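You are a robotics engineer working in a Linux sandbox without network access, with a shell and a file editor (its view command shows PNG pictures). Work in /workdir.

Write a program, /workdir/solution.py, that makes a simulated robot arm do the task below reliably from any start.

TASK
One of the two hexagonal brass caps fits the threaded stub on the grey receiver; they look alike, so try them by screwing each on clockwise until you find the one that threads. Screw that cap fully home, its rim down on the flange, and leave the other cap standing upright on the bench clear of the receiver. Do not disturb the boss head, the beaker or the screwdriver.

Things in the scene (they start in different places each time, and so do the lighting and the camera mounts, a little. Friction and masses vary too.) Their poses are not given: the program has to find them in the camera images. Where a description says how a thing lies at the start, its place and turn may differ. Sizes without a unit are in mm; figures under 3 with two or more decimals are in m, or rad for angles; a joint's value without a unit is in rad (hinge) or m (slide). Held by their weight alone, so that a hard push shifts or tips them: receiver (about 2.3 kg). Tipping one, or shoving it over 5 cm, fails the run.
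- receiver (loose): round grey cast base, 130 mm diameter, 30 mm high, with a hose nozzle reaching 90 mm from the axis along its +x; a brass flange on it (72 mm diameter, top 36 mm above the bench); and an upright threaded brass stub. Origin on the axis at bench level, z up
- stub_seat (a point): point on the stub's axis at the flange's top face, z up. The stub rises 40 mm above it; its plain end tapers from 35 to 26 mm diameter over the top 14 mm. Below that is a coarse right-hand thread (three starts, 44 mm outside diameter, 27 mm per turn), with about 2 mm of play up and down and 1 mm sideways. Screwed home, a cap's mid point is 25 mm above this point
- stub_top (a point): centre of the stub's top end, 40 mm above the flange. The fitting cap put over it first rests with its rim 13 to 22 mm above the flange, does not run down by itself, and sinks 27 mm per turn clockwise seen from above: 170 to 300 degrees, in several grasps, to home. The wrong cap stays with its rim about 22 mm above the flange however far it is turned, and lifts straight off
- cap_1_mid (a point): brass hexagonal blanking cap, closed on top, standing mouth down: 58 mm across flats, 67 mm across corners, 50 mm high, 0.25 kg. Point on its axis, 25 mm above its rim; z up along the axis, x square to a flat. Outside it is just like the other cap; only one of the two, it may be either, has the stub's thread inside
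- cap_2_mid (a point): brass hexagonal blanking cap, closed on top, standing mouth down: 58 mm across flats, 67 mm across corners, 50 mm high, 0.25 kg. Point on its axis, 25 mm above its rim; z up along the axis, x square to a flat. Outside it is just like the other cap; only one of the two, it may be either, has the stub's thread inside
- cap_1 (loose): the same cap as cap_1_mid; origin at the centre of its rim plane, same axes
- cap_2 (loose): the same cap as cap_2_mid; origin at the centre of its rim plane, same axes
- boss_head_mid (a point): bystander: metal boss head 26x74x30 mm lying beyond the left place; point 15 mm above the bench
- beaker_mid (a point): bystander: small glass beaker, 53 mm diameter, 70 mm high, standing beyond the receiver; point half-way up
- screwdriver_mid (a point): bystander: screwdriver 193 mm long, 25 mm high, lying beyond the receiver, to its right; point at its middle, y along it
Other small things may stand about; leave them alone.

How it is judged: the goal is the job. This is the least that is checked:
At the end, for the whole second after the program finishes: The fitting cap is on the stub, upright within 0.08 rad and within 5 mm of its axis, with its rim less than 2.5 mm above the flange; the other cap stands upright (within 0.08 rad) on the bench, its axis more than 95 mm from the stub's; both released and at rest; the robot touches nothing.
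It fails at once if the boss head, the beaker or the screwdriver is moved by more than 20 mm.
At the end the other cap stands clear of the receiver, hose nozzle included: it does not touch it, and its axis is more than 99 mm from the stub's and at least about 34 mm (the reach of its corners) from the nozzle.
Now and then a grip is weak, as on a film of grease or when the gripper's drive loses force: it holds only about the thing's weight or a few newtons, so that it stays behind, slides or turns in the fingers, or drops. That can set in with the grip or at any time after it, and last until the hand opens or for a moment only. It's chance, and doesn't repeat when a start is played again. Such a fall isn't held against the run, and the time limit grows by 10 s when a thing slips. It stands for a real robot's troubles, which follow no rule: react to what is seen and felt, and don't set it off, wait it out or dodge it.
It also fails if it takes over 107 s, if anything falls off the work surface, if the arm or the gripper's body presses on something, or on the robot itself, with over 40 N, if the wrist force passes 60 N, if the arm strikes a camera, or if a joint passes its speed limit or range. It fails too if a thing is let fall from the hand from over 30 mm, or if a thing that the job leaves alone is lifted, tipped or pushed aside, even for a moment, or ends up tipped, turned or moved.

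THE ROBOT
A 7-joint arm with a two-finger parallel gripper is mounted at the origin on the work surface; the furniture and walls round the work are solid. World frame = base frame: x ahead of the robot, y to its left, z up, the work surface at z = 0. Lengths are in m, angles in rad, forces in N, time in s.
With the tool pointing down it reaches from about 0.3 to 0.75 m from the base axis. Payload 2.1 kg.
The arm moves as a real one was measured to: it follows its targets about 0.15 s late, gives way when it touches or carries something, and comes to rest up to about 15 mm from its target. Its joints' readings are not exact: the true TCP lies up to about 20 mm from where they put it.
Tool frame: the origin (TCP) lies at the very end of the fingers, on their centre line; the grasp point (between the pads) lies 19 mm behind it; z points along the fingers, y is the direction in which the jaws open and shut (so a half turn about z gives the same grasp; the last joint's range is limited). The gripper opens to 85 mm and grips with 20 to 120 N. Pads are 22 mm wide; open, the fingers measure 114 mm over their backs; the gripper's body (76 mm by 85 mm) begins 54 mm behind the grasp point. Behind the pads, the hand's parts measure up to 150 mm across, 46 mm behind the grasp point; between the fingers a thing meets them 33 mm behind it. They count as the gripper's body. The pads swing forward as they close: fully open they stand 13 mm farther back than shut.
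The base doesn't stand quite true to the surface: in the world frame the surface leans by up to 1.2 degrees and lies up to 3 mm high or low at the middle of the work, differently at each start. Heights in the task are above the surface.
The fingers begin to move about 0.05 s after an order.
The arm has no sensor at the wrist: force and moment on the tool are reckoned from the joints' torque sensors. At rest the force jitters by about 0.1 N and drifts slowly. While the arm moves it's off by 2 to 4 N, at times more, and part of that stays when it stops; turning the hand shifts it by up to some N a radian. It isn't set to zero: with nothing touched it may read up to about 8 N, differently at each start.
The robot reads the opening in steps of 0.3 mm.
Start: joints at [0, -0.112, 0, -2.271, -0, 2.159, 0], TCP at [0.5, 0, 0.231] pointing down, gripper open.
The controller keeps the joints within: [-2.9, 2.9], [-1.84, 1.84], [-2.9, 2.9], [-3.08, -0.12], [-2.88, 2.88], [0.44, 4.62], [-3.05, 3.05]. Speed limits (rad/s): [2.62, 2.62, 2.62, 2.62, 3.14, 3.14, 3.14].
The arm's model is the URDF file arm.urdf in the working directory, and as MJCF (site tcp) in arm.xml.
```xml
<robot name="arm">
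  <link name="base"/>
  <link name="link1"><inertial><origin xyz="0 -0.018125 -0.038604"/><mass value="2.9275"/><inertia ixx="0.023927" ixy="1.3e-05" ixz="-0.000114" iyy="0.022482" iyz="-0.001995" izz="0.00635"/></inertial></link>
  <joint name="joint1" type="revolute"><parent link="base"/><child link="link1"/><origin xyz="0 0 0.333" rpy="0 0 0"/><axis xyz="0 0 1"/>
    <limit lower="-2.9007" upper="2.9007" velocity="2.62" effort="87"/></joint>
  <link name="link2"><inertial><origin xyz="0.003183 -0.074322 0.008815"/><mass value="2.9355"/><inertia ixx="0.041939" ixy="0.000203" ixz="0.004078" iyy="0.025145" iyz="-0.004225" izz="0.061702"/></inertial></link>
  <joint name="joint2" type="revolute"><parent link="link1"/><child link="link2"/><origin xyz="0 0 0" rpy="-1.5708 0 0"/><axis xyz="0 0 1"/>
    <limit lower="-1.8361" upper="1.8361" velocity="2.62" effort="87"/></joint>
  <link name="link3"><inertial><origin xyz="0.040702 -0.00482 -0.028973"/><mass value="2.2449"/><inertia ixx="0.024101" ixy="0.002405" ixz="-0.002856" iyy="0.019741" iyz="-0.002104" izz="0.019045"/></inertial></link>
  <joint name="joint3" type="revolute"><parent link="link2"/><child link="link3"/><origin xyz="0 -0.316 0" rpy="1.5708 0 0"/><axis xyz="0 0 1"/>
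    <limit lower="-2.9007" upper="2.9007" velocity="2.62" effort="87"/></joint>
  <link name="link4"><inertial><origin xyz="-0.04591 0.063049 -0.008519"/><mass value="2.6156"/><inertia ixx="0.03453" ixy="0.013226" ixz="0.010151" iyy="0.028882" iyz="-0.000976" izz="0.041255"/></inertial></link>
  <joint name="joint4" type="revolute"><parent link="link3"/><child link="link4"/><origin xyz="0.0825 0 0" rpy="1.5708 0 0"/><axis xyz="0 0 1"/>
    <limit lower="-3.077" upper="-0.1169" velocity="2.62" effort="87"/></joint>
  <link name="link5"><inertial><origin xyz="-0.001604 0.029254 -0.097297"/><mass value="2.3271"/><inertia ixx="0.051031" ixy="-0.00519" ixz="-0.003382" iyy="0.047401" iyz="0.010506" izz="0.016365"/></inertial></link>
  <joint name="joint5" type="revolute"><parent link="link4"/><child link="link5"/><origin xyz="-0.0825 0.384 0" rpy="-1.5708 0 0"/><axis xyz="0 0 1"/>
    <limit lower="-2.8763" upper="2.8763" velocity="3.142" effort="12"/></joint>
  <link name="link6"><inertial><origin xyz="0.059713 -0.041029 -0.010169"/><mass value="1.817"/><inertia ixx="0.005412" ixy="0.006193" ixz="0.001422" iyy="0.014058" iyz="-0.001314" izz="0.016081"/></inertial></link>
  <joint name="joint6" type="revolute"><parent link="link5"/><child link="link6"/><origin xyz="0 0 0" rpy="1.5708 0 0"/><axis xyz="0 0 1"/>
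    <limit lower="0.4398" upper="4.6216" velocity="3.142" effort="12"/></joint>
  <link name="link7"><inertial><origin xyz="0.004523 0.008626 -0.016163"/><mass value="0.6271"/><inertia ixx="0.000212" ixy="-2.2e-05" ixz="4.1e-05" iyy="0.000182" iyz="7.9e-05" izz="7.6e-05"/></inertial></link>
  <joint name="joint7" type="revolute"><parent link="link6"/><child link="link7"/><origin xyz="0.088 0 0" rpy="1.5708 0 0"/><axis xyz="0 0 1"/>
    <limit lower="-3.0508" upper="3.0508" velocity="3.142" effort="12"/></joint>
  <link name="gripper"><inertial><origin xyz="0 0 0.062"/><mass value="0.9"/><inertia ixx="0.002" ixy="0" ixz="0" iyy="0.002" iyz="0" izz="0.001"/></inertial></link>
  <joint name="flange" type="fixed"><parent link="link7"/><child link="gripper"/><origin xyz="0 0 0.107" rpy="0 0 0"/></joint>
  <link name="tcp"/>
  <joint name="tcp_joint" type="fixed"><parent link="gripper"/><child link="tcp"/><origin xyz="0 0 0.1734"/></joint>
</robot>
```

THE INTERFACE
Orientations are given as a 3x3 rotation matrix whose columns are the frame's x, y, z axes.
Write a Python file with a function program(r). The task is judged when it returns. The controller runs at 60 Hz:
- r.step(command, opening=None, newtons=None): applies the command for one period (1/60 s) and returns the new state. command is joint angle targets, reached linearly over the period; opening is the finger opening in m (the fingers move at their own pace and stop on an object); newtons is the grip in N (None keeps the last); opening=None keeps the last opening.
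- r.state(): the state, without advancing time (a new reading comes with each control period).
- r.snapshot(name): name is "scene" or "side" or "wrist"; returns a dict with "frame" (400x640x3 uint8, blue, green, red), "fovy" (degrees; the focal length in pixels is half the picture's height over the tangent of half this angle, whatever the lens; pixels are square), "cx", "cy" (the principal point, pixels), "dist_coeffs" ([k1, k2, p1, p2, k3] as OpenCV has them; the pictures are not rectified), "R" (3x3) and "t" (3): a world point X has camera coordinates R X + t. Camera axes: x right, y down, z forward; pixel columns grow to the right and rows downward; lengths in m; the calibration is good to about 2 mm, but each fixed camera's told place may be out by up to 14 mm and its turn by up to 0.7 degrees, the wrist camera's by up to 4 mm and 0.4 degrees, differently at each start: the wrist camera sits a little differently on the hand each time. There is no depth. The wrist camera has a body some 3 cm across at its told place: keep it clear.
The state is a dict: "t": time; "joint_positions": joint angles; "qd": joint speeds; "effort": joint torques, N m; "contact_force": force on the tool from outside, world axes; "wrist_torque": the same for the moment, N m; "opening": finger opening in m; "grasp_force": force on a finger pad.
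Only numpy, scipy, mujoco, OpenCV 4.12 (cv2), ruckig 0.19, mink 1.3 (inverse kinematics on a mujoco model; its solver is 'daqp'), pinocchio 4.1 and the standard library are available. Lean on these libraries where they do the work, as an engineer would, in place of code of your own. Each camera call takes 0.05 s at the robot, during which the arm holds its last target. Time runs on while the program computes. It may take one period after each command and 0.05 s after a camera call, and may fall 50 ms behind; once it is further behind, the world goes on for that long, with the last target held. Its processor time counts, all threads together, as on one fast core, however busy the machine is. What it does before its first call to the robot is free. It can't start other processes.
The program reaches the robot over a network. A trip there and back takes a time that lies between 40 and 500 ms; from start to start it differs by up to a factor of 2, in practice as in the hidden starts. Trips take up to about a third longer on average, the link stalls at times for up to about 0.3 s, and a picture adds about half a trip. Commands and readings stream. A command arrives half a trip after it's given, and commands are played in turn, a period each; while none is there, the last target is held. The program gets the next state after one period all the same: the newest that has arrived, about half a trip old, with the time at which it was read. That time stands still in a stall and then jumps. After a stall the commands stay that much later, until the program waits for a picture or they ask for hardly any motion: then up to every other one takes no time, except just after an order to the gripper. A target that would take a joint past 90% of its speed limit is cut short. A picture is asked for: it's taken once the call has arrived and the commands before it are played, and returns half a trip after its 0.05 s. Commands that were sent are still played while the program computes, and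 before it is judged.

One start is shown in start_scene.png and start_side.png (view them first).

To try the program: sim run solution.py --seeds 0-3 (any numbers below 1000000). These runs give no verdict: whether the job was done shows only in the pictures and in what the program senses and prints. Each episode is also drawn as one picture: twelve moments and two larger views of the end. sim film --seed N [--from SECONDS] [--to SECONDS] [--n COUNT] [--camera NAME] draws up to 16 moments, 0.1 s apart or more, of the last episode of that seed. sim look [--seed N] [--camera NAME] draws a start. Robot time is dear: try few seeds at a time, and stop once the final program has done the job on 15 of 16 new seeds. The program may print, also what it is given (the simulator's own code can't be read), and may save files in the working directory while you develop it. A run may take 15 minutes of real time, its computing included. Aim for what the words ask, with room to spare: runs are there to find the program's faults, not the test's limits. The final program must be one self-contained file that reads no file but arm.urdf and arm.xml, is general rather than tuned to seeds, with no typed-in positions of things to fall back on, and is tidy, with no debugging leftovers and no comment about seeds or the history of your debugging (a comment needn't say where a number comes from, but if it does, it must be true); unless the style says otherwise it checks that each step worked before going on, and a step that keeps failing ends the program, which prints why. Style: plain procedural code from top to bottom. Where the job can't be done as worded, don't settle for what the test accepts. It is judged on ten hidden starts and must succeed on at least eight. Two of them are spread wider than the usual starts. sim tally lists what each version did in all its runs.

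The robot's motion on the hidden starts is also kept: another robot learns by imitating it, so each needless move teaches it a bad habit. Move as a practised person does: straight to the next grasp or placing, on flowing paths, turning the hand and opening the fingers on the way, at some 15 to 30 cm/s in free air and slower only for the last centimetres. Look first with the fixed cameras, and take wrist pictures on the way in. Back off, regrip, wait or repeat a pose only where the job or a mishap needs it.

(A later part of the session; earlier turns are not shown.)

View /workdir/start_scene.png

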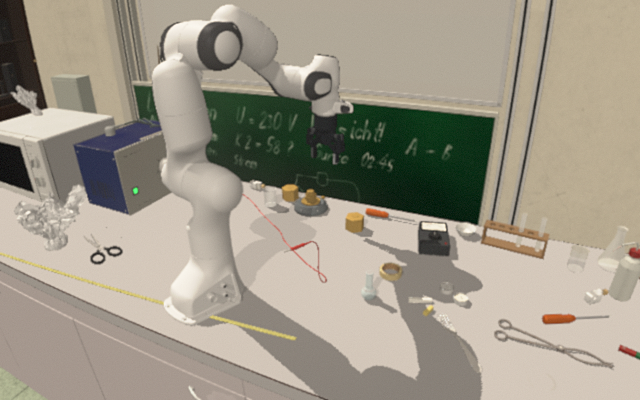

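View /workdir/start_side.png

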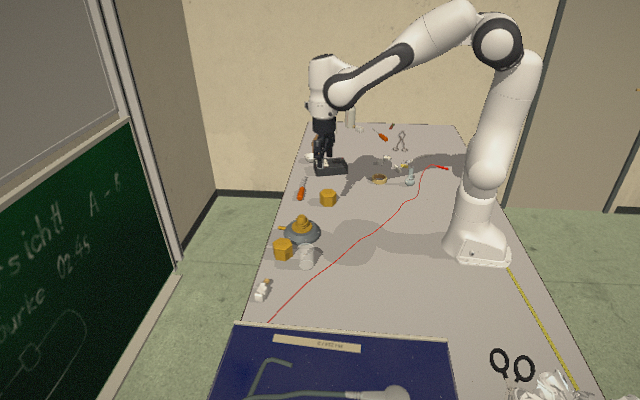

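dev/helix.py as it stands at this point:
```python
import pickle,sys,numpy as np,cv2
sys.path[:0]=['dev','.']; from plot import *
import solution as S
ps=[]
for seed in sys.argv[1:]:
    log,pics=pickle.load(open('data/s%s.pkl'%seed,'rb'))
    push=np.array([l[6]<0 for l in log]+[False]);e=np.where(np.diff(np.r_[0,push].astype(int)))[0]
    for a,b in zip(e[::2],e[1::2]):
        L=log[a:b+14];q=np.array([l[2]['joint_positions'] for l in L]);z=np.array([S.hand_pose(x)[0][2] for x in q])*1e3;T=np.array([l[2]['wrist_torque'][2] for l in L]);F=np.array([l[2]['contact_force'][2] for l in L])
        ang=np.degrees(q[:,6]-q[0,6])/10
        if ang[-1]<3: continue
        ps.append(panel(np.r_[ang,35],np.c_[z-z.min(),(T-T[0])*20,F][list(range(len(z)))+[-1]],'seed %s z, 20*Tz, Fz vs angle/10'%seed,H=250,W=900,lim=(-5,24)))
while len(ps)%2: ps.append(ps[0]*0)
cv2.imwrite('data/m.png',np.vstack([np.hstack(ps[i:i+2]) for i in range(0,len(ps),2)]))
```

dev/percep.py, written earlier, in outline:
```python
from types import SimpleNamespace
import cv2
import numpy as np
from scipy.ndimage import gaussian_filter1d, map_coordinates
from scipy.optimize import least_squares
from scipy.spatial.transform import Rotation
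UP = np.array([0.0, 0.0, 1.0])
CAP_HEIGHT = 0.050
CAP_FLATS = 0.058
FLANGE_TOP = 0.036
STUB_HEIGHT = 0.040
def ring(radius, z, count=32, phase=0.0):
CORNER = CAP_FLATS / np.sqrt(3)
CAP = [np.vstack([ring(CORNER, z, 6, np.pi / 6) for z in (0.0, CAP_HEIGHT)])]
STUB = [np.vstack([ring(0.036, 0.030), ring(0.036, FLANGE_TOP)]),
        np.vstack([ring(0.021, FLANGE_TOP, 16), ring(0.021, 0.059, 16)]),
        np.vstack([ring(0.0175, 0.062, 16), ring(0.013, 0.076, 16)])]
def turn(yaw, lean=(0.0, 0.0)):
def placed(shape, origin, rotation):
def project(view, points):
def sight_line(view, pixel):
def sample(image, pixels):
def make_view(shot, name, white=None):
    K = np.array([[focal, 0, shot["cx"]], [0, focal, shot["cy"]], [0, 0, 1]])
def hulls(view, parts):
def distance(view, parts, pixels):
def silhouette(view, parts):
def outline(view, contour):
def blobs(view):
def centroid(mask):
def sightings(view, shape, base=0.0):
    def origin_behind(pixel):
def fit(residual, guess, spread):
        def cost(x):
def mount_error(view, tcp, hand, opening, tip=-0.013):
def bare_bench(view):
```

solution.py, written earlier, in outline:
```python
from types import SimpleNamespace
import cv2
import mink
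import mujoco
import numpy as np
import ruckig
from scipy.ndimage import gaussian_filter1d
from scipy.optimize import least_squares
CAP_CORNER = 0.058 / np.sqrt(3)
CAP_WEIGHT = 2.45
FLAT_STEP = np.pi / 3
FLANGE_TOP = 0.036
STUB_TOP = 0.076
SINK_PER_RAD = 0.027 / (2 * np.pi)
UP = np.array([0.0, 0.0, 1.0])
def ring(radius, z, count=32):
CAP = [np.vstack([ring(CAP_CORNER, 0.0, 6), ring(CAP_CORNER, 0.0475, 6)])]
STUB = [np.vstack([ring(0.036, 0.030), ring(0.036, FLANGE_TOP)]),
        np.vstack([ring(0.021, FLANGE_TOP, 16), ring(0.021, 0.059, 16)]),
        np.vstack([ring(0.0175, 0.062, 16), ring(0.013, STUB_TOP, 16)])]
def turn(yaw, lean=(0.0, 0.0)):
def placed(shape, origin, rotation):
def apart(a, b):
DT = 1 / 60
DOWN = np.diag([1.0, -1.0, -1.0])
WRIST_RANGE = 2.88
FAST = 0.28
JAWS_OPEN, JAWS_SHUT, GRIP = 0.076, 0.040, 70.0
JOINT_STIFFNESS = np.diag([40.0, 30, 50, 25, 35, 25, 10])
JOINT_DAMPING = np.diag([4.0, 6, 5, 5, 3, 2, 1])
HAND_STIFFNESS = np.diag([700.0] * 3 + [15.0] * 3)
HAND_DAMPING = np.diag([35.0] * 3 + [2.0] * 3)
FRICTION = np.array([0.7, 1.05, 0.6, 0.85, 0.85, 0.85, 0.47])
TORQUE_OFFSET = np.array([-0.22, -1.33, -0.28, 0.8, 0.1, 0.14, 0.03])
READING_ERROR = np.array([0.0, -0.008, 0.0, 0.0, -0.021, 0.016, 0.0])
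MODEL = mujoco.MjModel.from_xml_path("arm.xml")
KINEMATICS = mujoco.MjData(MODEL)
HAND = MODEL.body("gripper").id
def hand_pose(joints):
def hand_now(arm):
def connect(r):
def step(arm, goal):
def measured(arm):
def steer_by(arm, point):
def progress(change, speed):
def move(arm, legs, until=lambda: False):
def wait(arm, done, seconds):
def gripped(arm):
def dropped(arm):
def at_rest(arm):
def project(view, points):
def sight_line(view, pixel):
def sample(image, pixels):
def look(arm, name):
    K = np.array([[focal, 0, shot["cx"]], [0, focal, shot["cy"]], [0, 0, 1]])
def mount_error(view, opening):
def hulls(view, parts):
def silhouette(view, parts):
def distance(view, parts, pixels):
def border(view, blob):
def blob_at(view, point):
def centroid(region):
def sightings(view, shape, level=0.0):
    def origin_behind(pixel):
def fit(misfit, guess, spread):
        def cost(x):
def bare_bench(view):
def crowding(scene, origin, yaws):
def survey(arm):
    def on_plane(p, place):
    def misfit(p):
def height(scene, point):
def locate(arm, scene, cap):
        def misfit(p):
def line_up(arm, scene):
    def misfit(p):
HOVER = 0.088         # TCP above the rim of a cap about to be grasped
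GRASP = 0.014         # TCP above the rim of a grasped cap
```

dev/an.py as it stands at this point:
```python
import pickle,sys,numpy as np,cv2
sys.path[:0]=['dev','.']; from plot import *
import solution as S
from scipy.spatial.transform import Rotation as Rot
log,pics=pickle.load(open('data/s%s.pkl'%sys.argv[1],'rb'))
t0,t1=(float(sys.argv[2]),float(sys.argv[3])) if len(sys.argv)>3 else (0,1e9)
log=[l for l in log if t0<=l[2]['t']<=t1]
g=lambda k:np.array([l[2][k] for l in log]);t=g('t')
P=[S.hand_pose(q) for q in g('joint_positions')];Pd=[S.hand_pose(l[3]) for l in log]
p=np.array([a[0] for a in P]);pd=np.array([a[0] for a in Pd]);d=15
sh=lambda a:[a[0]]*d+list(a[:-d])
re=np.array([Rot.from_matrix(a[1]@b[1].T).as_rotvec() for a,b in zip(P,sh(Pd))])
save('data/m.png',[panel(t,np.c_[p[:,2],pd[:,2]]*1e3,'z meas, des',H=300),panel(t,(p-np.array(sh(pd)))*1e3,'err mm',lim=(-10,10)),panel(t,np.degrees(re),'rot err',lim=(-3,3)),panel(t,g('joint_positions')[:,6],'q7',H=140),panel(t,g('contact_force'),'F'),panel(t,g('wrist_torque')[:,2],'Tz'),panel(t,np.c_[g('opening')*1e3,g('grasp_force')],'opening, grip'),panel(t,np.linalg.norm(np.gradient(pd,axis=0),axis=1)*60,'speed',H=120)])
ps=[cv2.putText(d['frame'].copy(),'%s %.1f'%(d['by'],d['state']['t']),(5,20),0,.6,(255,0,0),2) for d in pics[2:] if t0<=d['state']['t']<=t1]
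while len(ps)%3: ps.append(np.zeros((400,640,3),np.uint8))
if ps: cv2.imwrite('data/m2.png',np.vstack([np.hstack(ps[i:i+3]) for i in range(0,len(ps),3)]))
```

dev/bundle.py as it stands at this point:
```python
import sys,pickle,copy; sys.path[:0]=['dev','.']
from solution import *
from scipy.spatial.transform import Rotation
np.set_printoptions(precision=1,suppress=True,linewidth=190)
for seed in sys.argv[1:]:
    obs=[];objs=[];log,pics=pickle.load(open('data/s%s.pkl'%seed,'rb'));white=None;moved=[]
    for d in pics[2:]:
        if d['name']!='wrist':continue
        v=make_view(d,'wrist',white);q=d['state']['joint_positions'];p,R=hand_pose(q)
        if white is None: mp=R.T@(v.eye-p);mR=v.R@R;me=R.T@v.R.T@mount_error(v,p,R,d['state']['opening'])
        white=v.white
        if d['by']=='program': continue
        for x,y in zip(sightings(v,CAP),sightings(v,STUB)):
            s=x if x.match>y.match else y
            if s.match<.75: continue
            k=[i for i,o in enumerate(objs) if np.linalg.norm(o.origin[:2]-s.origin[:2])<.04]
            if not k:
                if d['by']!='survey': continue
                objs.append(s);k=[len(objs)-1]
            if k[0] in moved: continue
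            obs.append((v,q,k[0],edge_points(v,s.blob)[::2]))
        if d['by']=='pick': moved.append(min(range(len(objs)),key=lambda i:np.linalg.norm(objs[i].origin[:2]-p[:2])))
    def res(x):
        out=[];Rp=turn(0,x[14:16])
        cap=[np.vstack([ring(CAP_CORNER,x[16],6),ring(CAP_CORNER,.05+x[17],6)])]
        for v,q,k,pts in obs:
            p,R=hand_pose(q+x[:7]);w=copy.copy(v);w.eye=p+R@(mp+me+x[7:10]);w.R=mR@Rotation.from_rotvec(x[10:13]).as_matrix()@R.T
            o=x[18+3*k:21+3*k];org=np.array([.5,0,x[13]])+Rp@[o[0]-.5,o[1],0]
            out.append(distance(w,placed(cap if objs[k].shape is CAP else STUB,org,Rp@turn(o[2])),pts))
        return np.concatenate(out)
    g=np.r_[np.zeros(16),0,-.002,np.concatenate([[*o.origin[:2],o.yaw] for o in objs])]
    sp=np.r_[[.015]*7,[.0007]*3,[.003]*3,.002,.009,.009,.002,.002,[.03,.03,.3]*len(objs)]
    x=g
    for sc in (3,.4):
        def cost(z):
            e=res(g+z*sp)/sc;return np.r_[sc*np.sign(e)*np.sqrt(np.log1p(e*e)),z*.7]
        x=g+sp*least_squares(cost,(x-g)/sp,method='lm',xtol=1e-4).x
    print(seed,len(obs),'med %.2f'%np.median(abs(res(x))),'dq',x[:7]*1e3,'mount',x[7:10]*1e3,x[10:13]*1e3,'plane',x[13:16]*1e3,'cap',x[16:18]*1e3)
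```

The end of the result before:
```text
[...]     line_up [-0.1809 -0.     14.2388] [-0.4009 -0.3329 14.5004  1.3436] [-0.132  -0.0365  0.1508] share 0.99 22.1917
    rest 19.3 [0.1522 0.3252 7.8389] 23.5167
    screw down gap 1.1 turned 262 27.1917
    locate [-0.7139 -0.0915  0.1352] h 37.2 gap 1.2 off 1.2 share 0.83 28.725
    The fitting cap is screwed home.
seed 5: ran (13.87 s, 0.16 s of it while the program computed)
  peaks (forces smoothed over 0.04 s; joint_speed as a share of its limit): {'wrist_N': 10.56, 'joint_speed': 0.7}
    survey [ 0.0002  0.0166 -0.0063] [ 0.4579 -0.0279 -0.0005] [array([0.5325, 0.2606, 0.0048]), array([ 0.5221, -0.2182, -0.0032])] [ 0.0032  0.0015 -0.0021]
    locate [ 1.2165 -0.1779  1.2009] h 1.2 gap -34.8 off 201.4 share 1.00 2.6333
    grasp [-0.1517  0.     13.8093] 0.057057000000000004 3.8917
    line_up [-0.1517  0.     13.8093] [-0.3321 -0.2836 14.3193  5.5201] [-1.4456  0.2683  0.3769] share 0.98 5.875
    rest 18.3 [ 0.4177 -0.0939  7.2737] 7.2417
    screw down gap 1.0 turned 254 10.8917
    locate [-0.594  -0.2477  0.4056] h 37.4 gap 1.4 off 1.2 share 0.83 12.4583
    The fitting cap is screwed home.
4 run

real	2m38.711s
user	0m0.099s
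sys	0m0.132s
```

```bash
cd /workdir; python3 dev/helix.py 2 3 4 5; cp data/m.png data/m3.png; python3 dev/an.py 4 0 16; cp data/m.png data/m4.png; python3 dev/an.py 2; ls pics; python3 dev/bundle.py 2 3 4 5
```

View /workdir/data/m3.png

View /workdir/data/m4.png

View /workdir/data/m2.png

```text
film_28_0.png
film_28_1.png
film_32_2.png
film_32_3.png
film_32_4.png
film_32_5.png
film_6_4.png
film_6_5.png
Traceback (most recent call last):
  File "/workdir/dev/bundle.py", line 9, in <module>
    v=make_view(d,'wrist',white);q=d['state']['joint_positions'];p,R=hand_pose(q)
      ^^^^^^^^^
NameError: name 'make_view' is not defined
```

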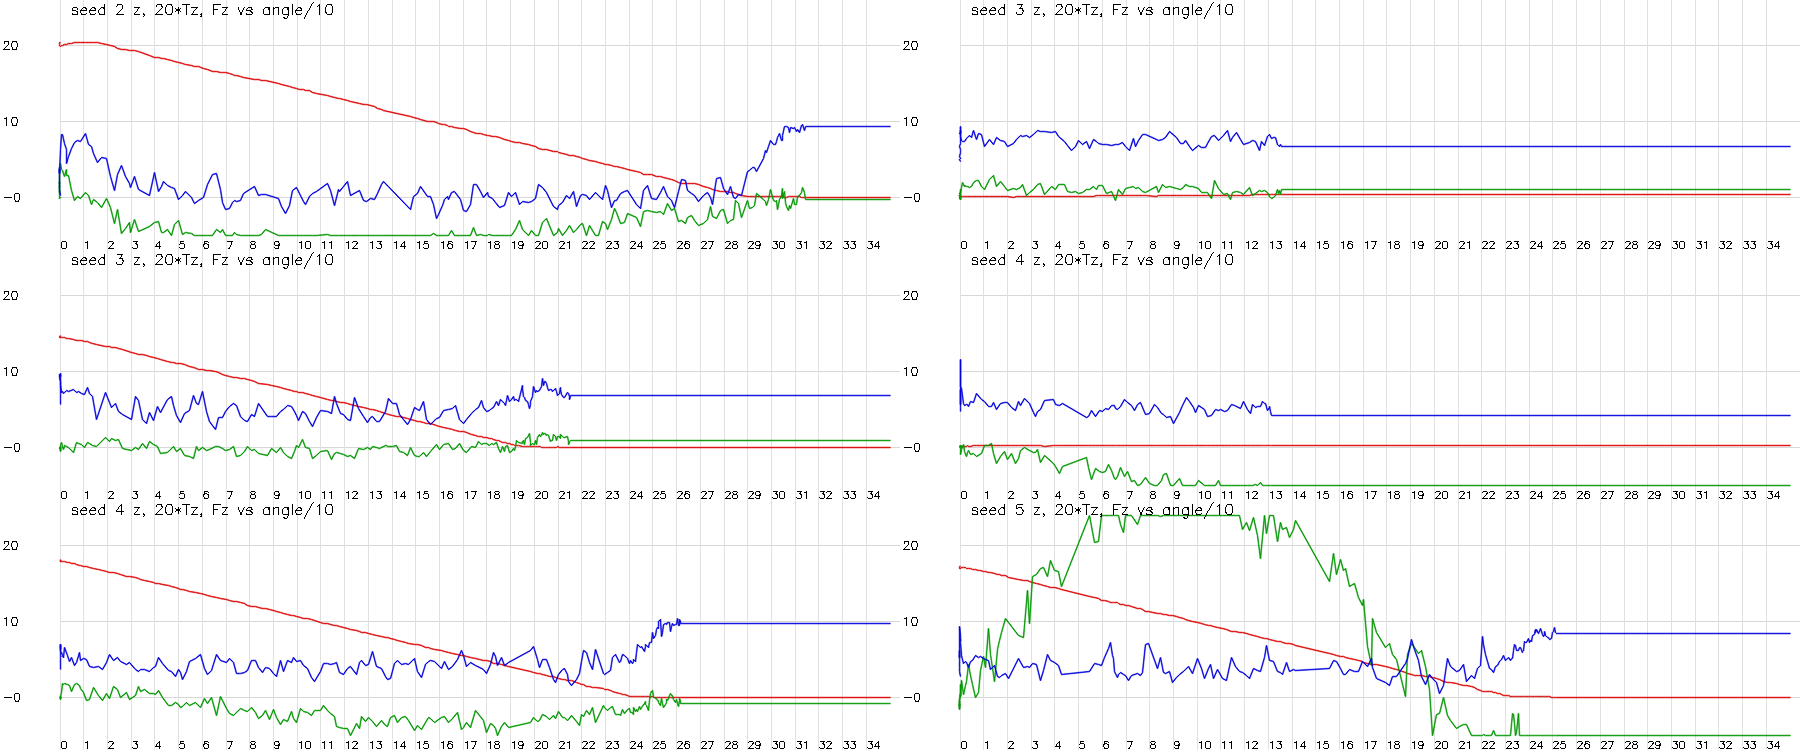

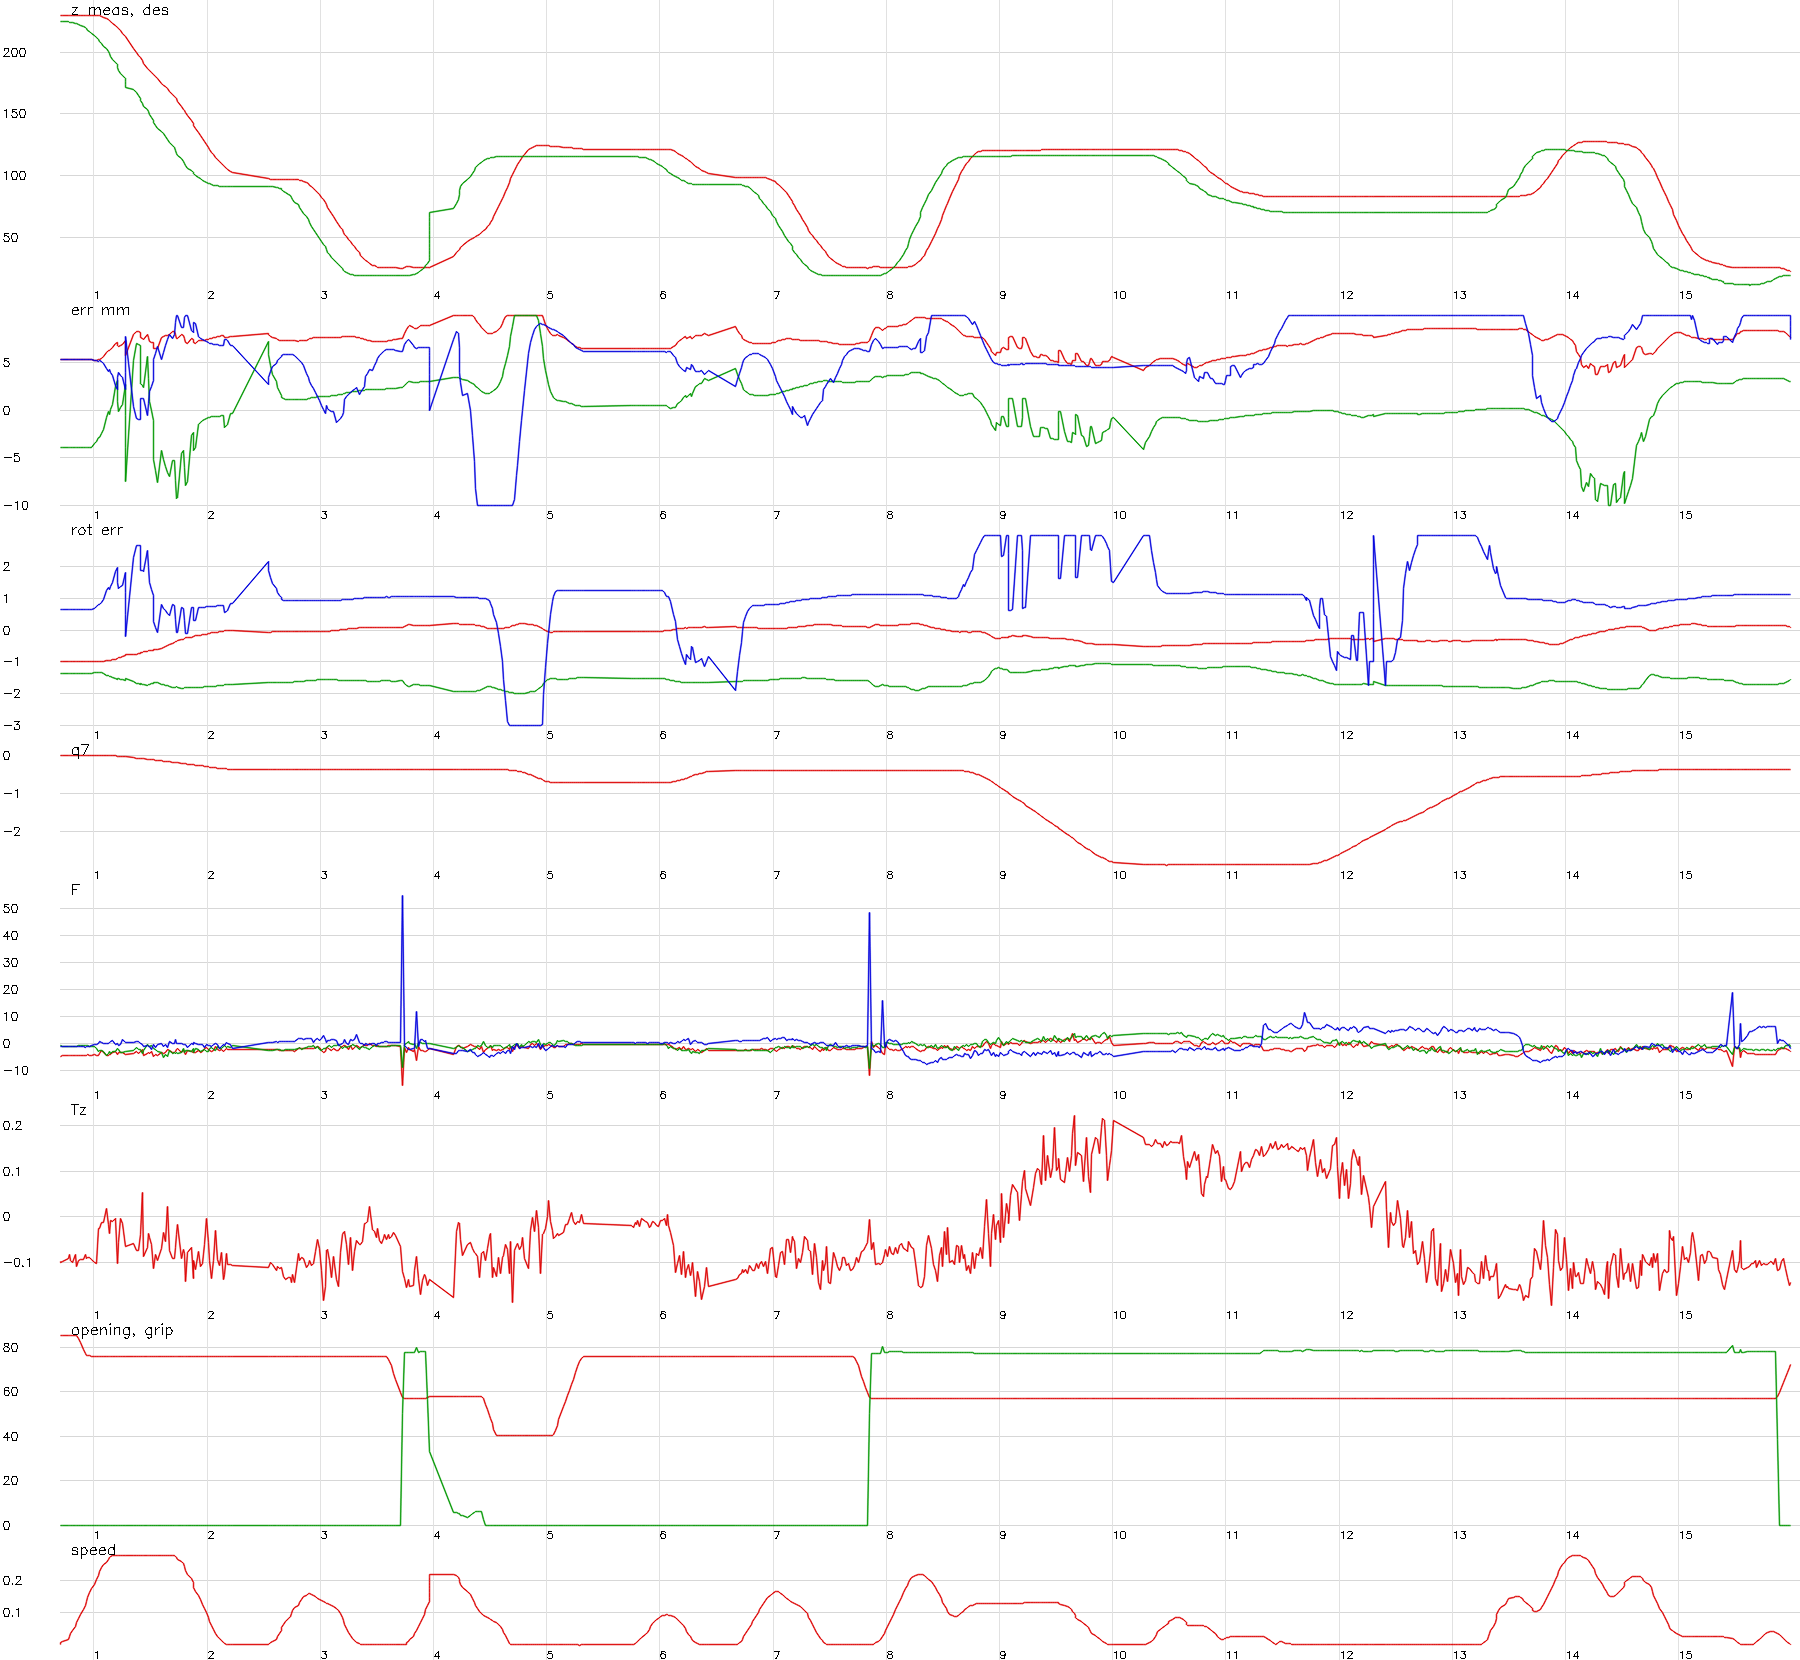

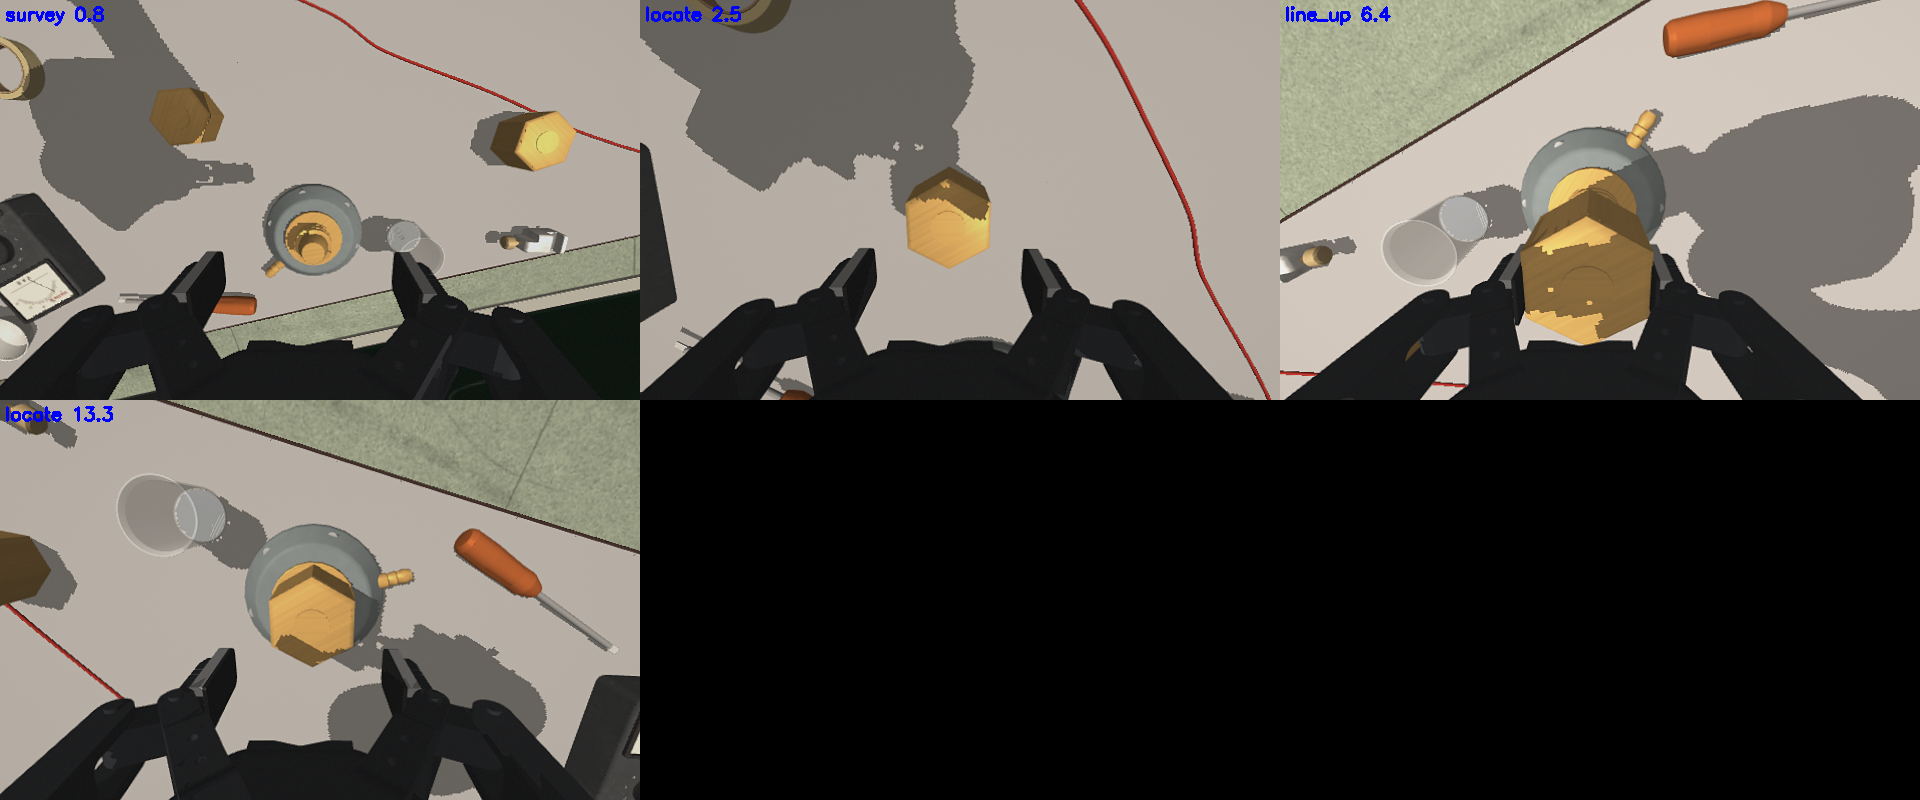

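```bash
cd /workdir; sed -i 's/P=\[S.hand_pose(q) for/P=[S.hand_pose(q-S.READING_ERROR) for/' dev/an.py; python3 dev/an.py 5
sed -i 's/^from solution import \*/from percep import *\nfrom solution import hand_pose,CAP_CORNER\nimport solution as S\nedge_points=lambda v,b:S.border(v,b.contour)/; s/mount_error(v,p,R,d\[.state.\]\[.opening.\])/(mount_error(v,p,R,d["state"]["opening"],-.016)[0]+v.R@R@[.0018,0,0])/; s/d\[.by.\]==.pick./d["by"]=="locate"/' dev/bundle.py; python3 dev/bundle.py 2 3 4 5
```

View /workdir/data/m.png

View /workdir/data/m2.png

```text
2 4 med 0.11 dq [  1.3   6.8   0.6   1.1   9.2 -10.2   6.5] mount [-0.1  0.  -0. ] [-0.2  1.  -0.3] plane [-0.2  5.9 -7.5] cap [ 1.7 -0.6]
3 6 med 0.10 dq [ -0.8   2.2   1.7  -4.8  23.7 -19.  -10.3] mount [ 0.1  0.1 -0.2] [-0.9  1.1  0.3] plane [ -1.6   5.2 -22.6] cap [ 1.3 -1. ]
4 6 med 0.10 dq [ -3.   10.5  -0.9  -1.3  26.3 -15.7 -10.6] mount [0.7 0.9 0.3] [ 2.1 -0.3 -0.7] plane [ 2.3 -4.9  5.4] cap [ 1.1 -1.1]
5 4 med 0.09 dq [  0.3   1.9  -4.7  -4.2  11.3 -10.2   3.5] mount [-0.2 -0.1 -0. ] [-0.3  1.9 -0.1] plane [-0.1  8.9 -6.3] cap [ 1.5 -0.6]
```

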